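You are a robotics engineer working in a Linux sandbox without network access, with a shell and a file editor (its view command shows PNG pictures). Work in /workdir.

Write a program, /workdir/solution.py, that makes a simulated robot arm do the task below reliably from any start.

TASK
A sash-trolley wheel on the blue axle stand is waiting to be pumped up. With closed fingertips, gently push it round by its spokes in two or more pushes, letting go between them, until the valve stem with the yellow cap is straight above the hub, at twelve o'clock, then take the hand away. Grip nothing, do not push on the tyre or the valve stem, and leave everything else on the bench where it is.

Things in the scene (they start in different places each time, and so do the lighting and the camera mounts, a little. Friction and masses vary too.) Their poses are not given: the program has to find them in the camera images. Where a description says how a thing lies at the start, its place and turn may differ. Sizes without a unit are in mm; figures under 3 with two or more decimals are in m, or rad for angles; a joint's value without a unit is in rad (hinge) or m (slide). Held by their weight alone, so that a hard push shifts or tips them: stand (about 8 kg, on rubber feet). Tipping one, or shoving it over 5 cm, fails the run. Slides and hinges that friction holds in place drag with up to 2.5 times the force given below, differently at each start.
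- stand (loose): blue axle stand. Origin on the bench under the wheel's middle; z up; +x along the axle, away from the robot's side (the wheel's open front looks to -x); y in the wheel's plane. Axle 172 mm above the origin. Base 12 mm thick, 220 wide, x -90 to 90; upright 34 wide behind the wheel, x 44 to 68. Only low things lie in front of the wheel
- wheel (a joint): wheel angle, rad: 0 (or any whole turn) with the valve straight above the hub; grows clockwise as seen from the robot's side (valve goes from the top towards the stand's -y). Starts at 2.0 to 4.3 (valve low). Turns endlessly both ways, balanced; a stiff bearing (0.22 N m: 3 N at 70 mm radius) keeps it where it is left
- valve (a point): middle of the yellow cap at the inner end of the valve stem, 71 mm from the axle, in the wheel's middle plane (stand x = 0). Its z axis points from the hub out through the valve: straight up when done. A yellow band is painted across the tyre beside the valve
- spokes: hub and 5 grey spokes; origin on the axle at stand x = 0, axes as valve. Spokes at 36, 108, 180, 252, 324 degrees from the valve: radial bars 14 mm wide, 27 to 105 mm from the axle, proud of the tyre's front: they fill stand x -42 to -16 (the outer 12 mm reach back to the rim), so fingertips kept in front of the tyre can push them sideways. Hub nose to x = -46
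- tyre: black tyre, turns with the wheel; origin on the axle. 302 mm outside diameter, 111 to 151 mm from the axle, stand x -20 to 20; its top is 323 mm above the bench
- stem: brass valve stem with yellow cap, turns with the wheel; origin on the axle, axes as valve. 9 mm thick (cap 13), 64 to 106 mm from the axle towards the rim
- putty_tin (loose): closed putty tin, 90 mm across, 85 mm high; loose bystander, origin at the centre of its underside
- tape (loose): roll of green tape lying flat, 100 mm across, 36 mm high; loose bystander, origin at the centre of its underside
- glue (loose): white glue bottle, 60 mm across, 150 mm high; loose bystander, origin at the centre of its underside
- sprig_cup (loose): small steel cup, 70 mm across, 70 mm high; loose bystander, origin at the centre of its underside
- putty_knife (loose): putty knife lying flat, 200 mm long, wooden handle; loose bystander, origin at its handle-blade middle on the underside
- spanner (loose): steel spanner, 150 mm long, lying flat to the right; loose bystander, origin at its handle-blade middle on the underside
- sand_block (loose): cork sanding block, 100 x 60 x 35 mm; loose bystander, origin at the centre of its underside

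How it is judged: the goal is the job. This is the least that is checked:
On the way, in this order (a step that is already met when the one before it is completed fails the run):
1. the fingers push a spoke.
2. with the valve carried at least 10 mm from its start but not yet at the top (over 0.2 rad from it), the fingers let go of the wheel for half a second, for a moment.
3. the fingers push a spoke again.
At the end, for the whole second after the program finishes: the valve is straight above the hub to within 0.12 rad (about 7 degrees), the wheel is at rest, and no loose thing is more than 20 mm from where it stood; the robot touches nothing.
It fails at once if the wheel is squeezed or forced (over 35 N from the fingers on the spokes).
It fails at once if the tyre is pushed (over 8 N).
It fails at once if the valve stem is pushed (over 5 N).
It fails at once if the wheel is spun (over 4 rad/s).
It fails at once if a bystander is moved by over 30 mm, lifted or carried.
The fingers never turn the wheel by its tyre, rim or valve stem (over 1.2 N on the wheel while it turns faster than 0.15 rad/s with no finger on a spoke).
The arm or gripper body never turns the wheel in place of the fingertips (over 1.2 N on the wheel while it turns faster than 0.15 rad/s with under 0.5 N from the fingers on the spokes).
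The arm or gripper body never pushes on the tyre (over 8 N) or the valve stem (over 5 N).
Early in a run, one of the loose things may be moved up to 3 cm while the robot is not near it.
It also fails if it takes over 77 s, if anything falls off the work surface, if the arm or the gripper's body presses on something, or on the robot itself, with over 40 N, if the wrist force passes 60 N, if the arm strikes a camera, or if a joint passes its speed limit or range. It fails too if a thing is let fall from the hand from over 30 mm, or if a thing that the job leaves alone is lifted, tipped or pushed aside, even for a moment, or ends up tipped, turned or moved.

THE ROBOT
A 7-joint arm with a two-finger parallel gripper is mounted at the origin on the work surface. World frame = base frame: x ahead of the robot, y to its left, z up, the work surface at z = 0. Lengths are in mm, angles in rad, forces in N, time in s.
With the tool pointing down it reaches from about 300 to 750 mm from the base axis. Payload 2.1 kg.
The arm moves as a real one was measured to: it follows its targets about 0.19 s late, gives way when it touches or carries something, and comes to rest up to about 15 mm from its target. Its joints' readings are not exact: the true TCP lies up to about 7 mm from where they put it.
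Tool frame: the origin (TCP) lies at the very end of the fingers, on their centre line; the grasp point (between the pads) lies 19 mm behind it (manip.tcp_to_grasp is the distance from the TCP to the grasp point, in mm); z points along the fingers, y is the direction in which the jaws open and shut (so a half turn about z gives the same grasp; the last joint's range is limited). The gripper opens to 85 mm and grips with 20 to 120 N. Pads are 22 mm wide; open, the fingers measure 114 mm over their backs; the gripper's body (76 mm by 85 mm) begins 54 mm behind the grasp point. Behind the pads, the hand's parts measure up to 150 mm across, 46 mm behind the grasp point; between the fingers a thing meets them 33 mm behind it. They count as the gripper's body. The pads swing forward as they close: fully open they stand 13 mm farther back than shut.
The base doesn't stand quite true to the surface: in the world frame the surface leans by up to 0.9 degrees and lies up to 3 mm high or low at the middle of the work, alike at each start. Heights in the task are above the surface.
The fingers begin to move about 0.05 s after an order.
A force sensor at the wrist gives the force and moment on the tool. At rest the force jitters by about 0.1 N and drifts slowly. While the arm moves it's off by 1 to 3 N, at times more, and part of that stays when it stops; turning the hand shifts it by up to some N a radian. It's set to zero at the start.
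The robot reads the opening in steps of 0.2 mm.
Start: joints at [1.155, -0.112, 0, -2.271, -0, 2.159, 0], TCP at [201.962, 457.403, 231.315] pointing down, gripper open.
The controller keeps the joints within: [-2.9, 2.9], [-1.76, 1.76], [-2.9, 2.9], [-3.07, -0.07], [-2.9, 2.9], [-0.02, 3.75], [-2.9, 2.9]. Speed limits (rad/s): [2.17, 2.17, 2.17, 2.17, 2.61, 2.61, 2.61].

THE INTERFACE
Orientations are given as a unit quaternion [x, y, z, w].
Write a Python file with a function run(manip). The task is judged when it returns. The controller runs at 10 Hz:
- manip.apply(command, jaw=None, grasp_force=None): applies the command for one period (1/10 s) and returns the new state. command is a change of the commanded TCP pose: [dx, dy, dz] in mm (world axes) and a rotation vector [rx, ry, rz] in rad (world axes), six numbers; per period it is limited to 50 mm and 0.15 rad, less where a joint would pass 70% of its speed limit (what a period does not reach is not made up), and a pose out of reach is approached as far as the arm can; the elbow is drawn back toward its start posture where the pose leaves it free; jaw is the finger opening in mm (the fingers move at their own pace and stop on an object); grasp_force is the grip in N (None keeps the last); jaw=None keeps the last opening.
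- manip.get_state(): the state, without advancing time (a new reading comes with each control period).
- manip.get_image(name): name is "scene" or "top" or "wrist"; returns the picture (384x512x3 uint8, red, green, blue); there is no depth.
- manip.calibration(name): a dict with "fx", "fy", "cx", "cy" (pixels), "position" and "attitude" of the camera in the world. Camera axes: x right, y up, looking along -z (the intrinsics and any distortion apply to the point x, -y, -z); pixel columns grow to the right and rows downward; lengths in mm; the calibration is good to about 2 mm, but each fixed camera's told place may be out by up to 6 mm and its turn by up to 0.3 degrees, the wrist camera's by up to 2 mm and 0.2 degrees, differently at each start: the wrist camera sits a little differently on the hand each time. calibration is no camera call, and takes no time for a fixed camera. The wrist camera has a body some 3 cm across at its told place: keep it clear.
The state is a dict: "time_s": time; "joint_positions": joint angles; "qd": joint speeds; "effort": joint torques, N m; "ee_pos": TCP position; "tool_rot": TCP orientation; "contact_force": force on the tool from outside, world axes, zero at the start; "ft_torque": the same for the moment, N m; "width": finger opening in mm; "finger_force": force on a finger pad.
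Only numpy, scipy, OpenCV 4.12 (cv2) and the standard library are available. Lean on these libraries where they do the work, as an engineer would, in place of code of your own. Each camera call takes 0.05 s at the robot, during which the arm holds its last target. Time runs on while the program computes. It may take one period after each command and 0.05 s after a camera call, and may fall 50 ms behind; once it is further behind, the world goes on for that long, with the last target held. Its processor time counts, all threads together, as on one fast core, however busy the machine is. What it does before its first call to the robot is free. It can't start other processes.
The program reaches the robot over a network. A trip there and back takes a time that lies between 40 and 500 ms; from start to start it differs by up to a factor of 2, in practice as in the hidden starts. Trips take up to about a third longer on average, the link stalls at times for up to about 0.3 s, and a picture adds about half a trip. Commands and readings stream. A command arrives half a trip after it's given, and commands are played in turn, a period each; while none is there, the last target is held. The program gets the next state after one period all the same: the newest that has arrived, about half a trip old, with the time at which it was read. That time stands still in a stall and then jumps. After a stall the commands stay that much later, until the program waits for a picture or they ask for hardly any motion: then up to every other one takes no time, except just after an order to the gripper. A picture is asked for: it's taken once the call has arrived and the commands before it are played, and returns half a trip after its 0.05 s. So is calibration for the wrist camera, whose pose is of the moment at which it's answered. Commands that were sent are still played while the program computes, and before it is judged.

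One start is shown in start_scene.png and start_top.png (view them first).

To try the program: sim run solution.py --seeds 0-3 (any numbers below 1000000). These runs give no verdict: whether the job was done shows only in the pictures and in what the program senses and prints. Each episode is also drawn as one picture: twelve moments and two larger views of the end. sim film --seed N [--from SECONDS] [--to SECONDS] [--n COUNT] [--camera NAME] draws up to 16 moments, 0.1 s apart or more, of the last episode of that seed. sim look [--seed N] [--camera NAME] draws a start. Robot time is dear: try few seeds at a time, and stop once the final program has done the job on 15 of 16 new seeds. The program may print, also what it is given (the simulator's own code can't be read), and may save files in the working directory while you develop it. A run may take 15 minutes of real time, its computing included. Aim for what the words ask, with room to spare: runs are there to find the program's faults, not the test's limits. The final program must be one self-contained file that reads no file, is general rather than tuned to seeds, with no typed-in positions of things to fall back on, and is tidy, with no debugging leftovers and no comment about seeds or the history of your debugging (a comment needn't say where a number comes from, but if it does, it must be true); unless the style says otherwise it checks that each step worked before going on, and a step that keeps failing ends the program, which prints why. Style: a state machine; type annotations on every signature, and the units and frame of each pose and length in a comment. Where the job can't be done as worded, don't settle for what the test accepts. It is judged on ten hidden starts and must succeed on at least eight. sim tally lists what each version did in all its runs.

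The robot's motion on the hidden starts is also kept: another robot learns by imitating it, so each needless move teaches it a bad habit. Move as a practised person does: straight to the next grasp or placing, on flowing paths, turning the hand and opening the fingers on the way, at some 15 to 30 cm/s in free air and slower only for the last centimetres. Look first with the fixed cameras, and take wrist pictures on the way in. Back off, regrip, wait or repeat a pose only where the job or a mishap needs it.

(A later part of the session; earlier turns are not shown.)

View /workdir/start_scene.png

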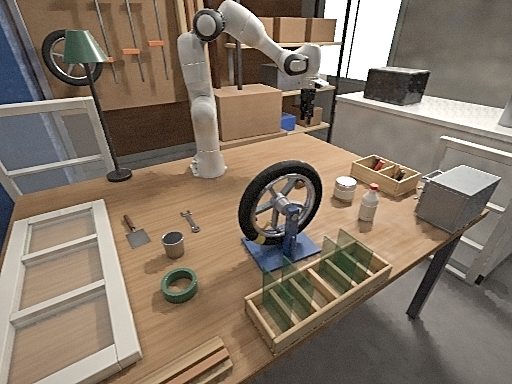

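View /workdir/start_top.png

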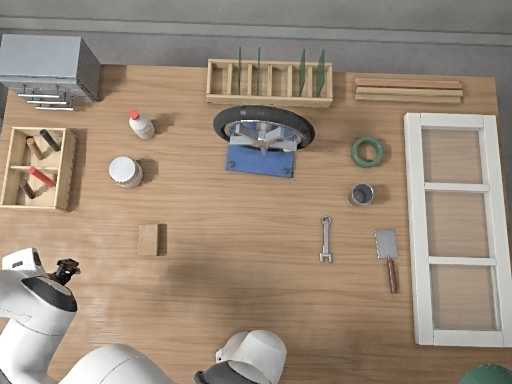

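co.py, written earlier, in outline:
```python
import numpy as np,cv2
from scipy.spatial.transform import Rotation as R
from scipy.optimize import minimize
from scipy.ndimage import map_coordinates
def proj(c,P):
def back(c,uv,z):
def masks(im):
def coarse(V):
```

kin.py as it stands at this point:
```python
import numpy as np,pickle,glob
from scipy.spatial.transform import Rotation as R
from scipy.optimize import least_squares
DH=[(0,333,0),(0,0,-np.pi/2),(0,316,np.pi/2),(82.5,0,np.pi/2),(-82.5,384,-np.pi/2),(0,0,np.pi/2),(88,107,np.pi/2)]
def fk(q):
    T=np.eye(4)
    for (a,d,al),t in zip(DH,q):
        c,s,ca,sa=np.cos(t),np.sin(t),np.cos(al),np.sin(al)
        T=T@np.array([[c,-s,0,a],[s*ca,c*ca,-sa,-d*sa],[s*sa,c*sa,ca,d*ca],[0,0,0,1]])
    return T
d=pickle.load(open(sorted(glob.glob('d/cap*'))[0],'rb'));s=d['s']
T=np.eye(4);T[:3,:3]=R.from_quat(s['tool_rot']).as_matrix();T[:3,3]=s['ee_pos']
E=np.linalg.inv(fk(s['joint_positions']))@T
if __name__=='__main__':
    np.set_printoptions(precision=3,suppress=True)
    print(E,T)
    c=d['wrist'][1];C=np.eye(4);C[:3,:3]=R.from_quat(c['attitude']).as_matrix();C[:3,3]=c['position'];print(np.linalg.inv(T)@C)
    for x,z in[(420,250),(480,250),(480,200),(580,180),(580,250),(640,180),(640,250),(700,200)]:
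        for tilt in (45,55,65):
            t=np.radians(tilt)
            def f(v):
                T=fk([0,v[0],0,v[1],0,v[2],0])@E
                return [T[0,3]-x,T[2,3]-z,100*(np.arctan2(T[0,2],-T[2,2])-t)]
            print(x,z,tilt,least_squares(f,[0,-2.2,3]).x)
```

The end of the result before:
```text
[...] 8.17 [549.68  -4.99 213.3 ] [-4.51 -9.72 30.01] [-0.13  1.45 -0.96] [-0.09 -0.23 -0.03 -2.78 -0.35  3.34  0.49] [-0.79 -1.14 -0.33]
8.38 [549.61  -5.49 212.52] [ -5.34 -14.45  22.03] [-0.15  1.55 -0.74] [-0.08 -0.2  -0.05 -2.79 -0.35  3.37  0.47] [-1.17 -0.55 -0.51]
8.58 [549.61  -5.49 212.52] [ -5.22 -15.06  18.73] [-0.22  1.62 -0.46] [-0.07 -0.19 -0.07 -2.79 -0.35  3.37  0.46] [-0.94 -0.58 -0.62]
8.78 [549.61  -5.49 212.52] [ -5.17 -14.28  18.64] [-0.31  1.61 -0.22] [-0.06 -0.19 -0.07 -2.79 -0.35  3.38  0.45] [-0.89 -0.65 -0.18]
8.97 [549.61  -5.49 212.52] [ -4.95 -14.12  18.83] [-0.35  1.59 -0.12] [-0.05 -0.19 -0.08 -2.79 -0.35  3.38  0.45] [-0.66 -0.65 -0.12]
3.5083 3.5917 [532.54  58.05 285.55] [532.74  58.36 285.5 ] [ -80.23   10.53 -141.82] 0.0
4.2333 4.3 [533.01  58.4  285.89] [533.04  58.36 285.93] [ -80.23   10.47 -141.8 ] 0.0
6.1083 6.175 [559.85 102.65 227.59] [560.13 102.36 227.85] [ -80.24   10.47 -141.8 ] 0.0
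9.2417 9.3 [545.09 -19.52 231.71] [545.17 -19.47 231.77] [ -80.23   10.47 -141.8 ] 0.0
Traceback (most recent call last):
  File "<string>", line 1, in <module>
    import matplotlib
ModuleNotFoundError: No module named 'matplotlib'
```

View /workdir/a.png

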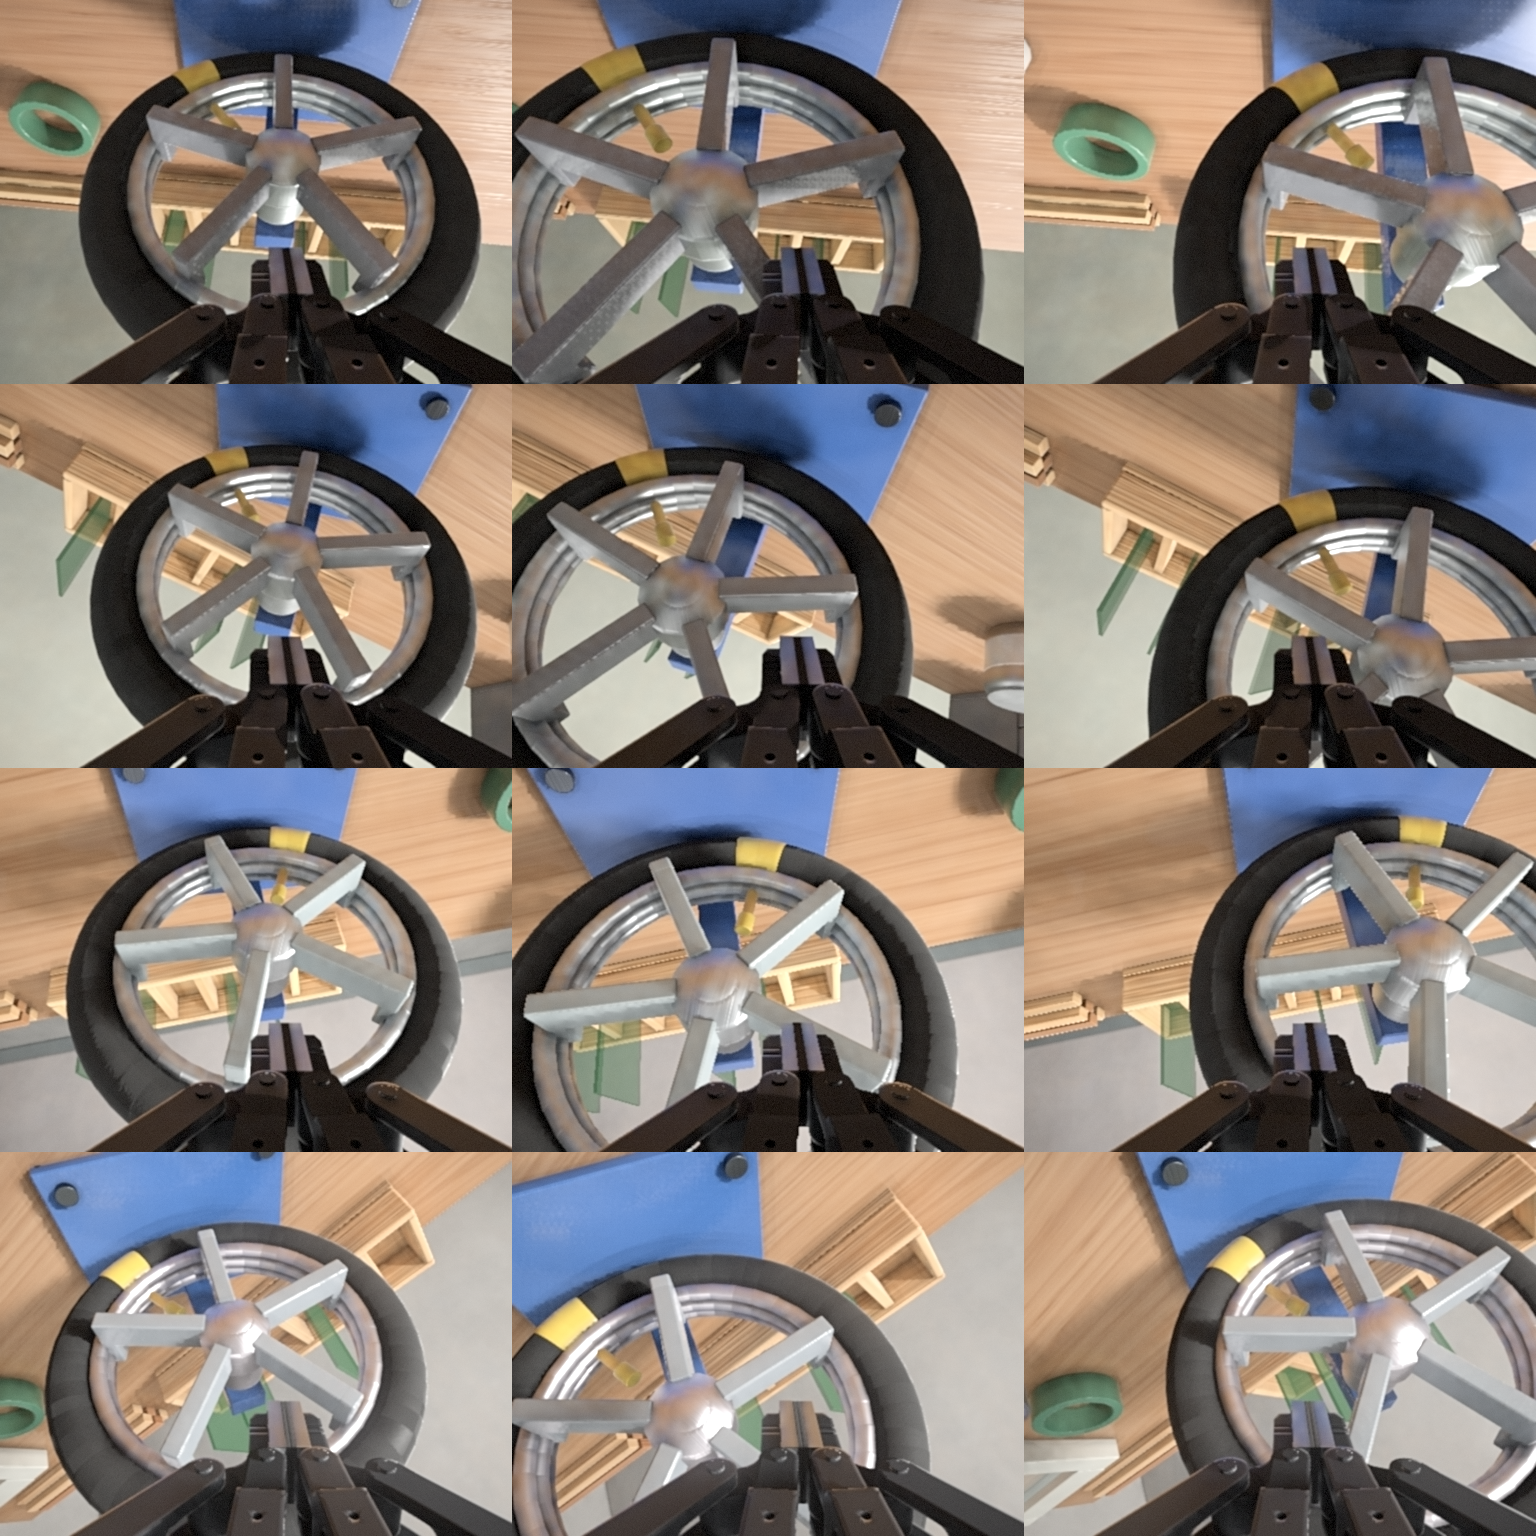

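```bash
cd /workdir; cat > fit.py <<'E'
import numpy as np,cv2,pickle,glob,time
from scipy.spatial.transform import Rotation as R
from scipy.optimize import least_squares
from co import proj
np.set_printoptions(precision=3,suppress=True,linewidth=200)
def rot(w): return R.from_euler('ZYX',w[3:6])
def world(w,P): return P@rot(w).as_matrix().T+w[:3]
def rad(a): return np.stack([0*a,-np.sin(a),np.cos(a)],-1)
X=np.array([1.,0,0])
def edges(eye,spokes):
    a=np.linspace(0,2*np.pi,72,endpoint=False)[3:-2];u=rad(a);t=rad(a+np.pi/2)
    v=eye-131*u;vr=(v*u).sum(1);b=np.arctan2(-v[:,0],vr)-np.arccos(20/np.hypot(vr,v[:,0]))
    n=np.cos(b)[:,None]*u-np.sin(b)[:,None]*X
    P=[131*u+20*n,RI*u+XI*X];T=[t,-t];K=[0*a,0*a+1]
    if spokes:
      for s in np.radians(36+72*np.arange(5)):
        u=rad(s);t=rad(s+np.pi/2)
        for sd in(-1,1):
            x=-16 if sd*eye@t>7 else -42
            r=np.linspace(45,90,8)[:,None]
            P.append(r*u+sd*7*t+x*X);T.append(np.tile(u,(8,1)));K.append(np.full(8,2+(x==-16)))
        P.append(105*u-42*X+np.array([[-4],[0],[4]])*t);T.append(np.tile(t,(3,1)));K.append(np.full(3,4))
    return np.vstack(P),np.vstack(T),np.concatenate(K)
RI,XI=113,-10
def free(uv):
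    u,v=uv[...,0],uv[...,1];d=abs(u-286)
    return (u>2)&(u<509)&(v>2)&(v<381)&~((d<48)&(v>238))&~(v>295+np.maximum(d-95,0)*.52)
def samp(im,uv): return cv2.remap(im,uv.astype(np.float32),None,cv2.INTER_LINEAR,borderMode=cv2.BORDER_REPLICATE)
def normals(w,c,sp):
    P,T,K=edges(rot(w).inv().apply(c['position']-w[:3]),sp)
    uv=proj(c,world(w,P));t=proj(c,world(w,P+T))-uv;n=np.c_[t[:,1],-t[:,0]];n/=np.linalg.norm(n,axis=1)[:,None]
    return P,K,uv,n
def step(L,c,w,w0,rng,sp):
    P,K,uv,n=normals(w,c,sp)
    s=np.arange(-rng-1,rng+1.01,.25 if rng<5 else .5);k=4 if rng<5 else 2
    pr=samp(L,uv[:,None]+s[:,None]*n[:,None]);g=pr[:,2*k:]-pr[:,:-2*k];s=s[k:-k]
    e=np.where((K<2)[:,None],g.sum(2)/1.73,np.linalg.norm(g,axis=2)+2*np.linalg.norm(g-g.mean(2,keepdims=True),axis=2))*np.exp(-.5*(s/rng)**2)
    i=e.argmax(1);q=uv+s[i,None]*n;vis=free(uv)&free(q);ok=vis&(e.max(1)>.06)
    f=lambda x:np.r_[((proj(c,world(x,P[ok]))-q[ok])*n[ok]).sum(1),(x-w0)/[10,10,10,.05,.01,.3]]
    r=least_squares(f,w,loss='cauchy',f_scale=max(.7,rng/6),x_scale=[1,1,1,.01,.01,.01],max_nfev=8)
    return r.x,q[ok],r.fun[:-6],K[ok],vis.sum()
def band(im,c,w):
    a=np.radians(np.arange(360.));uv=np.stack([proj(c,world(w,r*rad(a)-19*X)) for r in(125,131,137)])
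    y=(cv2.inRange(cv2.cvtColor(samp(im,uv),cv2.COLOR_RGB2HSV),(18,90,60),(35,255,255))>0)&free(uv)
    return w[5]+np.angle((y*np.exp(1j*a)).sum())%(2*np.pi),y.sum()/3
if __name__=='__main__':
  O=[]
  for f in sorted(glob.glob('d/t1*')):
    d=pickle.load(open(f,'rb'));x=d['x'];print(x)
    for j,(im,c,s,s2) in enumerate(d['ims']):
        t=time.time();L=cv2.GaussianBlur(np.log(im.astype(np.float32)+60),(0,0),.8)
        w0=np.array([x[0],x[1],172,x[2],0,0]);w=w0.copy()
        for rg in(24,10):w,*_=step(L,c,w,w0,rg,False)
        b,nb=band(im,c,w);w[5]=w0[5]=b
        for rg in(6,4,3):w,q,r,K,nv=step(L,c,w,w0,rg,True)
        print(w,'%.3f %.1f'%(b,nb),np.array([np.median(r[K==k]) for k in range(2)]),np.array([np.median(abs(r[K==k])) for k in range(5)]),(abs(r)<1.5).sum(),nv,'%.2f'%(time.time()-t))
        if j==1:
            o=cv2.resize(im,None,fx=2,fy=2,interpolation=cv2.INTER_CUBIC)
            for u in normals(w,c,1)[2]:cv2.circle(o,tuple(np.round(u*2+.5).astype(int)),2,(255,0,0),-1)
            for u in q:cv2.circle(o,tuple(np.round(u*2+.5).astype(int)),1,(0,255,0),-1)
            O.append(o)
  cv2.imwrite('a.png',np.vstack([np.hstack(O[:2]),np.hstack(O[2:])])[...,::-1])
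E
python3 fit.py
cat > ikm.py <<'E'
import numpy as np,pickle,glob
from kin import DH,E,R
np.set_printoptions(precision=2,suppress=True,linewidth=200)
Q0=np.array([1.155,-.112,0,-2.271,0,2.159,0]);LO=np.array([-2.9,-1.76,-2.9,-3.07,-2.9,-.02,-2.9]);HI=np.array([2.9,1.76,2.9,-.07,2.9,3.75,2.9]);VM=np.array([2.17]*4+[2.61]*3)
def fj(q):
    T=np.eye(4);Z=[];O=[]
    for (a,d,al),t in zip(DH,q):
        c,s,ca,sa=np.cos(t),np.sin(t),np.cos(al),np.sin(al)
        T=T@np.array([[c,-s,0,a],[s*ca,c*ca,-sa,-d*sa],[s*sa,c*sa,ca,d*ca],[0,0,0,1]]);Z.append(T[:3,2]);O.append(T[:3,3])
    T=T@E;Z=np.array(Z);return T,np.r_[np.cross(Z,T[:3,3]-np.array(O)).T/1000,Z.T]
def ik(q,p,r,k,W,n=4):
    q0=q.copy()
    for i in range(n):
        T,J=fj(q);e=np.r_[(p-T[:3,3])/1000,(r*R.from_matrix(T[:3,:3]).inv()).as_rotvec()]
        Ji=J.T@np.linalg.inv(J@J.T+1e-5*np.eye(6));q=np.clip(q+Ji@e+k/n*(np.eye(7)-np.linalg.pinv(J)@J)@(W*(Q0-q)),LO,HI)
    return q
if __name__=='__main__':
  D=[pickle.load(open(f,'rb')) for f in sorted(glob.glob('d/t1*'))]
  for W in(np.ones(7),np.eye(7)[2]):
   for k in(0,.03,.06,.1,.2,.4):
    out=[]
    for d in D:
        q=Q0.copy();Q=[]
        for p,r,s in d['log']:q=ik(q,p,R.from_quat(r),k,W);Q.append(q)
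        out+=[np.linalg.norm(Q[i]-d['log'][i][2]['joint_positions']) for i in(34,50,-1)]
    print(W,k,np.array(out))
E
python3 ikm.py
```

View /workdir/a.png

View /workdir/pics/film_10_5.png

```text
[571.2   -60.775   0.011]
[575.124 -61.872 172.325  -0.003  -0.001   2.451] 2.445 13.7 [0.156 2.396] [0.181 2.443 0.426 0.966 0.542] 136 196 0.03
[574.187 -61.672 173.132   0.     -0.004   2.455] 2.452 15.0 [0.121 2.162] [0.269 2.325 0.663 0.99  0.384] 137 197 0.03
[559.406 -58.968 180.013  -0.071   0.01    2.591] 2.562 16.3 [-0.385 -0.632] [0.985 1.345 1.801 1.308 0.417] 54 131 0.03
[575.276 -53.275 159.773  -0.078  -0.01    2.498] 2.512 13.3 [-0.28   0.081] [0.953 0.854 0.683 1.491 1.027] 57 115 0.03
[616.552  -4.64    0.413]
[635.731 -14.331 175.415   0.416   0.017   2.478] 2.457 14.0 [0.467 0.994] [0.706 1.148 1.006 0.537 2.126] 111 187 0.03
[635.025 -13.005 176.381   0.415   0.018   2.478] 2.465 10.7 [0.333 0.907] [0.591 0.927 1.183 0.578 2.073] 116 189 0.03
[635.03   -7.723 164.586   0.31   -0.088   2.383] 2.363 6.0 [0.101 0.176] [0.295 0.667 1.803 0.633 2.003] 95 154 0.03
[633.413 -13.952 169.208   0.44   -0.08    2.475] 2.477 16.3 [0.484 0.991] [0.484 1.054 0.874 0.717 1.498] 70 103 0.03
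[628.322  46.346  -0.151]
[638.642  54.656 174.77   -0.164  -0.002   3.462] 3.471 5.7 [0.22  2.967] [0.342 2.967 0.62  0.75  0.464] 127 187 0.03
[633.855  54.15  177.076  -0.193   0.001   3.45 ] 3.459 6.0 [0.475 0.88 ] [0.659 0.903 1.094 0.404 1.649] 111 187 0.03
[633.819  54.814 175.831  -0.191   0.019   3.461] 3.462 11.0 [0.162 0.809] [0.446 0.931 0.657 0.794 1.124] 93 136 0.03
[638.992  53.138 168.275  -0.086  -0.011   3.526] 3.505 5.7 [0.01  0.024] [0.671 0.408 1.195 0.411 2.452] 94 134 0.03
[632.821 -31.891  -0.621]
[659.096 -37.526 173.402  -0.617  -0.006   2.609] 2.574 11.3 [0.176 2.754] [0.243 2.754 0.387 0.861 0.441] 136 189 0.03
[658.439 -38.555 173.3    -0.615  -0.006   2.609] 2.585 11.3 [0.195 2.741] [0.266 2.741 0.309 0.638 0.492] 129 188 0.03
[659.884 -31.393 163.275  -0.712  -0.073   2.522] 2.516 12.3 [0.073 0.175] [0.285 0.469 0.615 0.775 2.84 ] 93 129 0.03
[654.652 -33.852 173.813  -0.575   0.005   2.612] 2.603 14.3 [0.283 0.449] [0.517 0.652 0.954 0.495 1.076] 97 146 0.03
[1. 1. 1. 1. 1. 1. 1.] 0 [0.17 0.33 0.77 0.38 0.63 2.02 0.28 0.99 2.05 0.28 0.75 1.14]
[1. 1. 1. 1. 1. 1. 1.] 0.03 [0.03 0.37 0.62 0.25 0.28 0.32 0.14 0.48 0.33 0.05 0.41 0.91]
[1. 1. 1. 1. 1. 1. 1.] 0.06 [0.11 0.74 0.87 0.17 0.11 0.14 0.05 0.65 0.66 0.29 0.75 1.66]
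[1. 1. 1. 1. 1. 1. 1.] 0.1 [0.19 1.04 0.92 0.11 0.04 0.07 0.06 0.79 0.89 0.54 0.9  2.14]
[1. 1. 1. 1. 1. 1. 1.] 0.2 [0.29 1.41 0.9  0.05 0.11 0.05 0.14 0.87 1.03 0.78 0.94 2.6 ]
[1. 1. 1. 1. 1. 1. 1.] 0.4 [0.32 1.62 0.9  0.03 0.15 0.04 0.18 0.87 1.05 0.85 0.94 2.72]
[0. 0. 1. 0. 0. 0. 0.] 0 [0.17 0.33 0.77 0.38 0.63 2.02 0.28 0.99 2.05 0.28 0.75 1.14]
[0. 0. 1. 0. 0. 0. 0.] 0.03 [0.06 0.15 0.51 0.22 0.46 0.83 0.22 0.78 1.55 0.31 1.   1.13]
[0. 0. 1. 0. 0. 0. 0.] 0.06 [0.06 0.15 0.37 0.09 0.35 0.5  0.17 0.68 1.23 0.35 1.93 3.21]
[0. 0. 1. 0. 0. 0. 0.] 0.1 [0.17 0.31 0.23 0.08 0.24 0.24 0.11 0.61 0.93 0.4  2.28 3.21]
[0. 0. 1. 0. 0. 0. 0.] 0.2 [0.38 0.63 0.09 0.39 0.13 0.09 0.04 0.56 0.54 0.53 2.63 3.2 ]
[0. 0. 1. 0. 0. 0. 0.] 0.4 [0.63 1.01 0.32 0.82 0.17 2.81 0.06 0.56 0.34 0.73 2.79 3.19]
```

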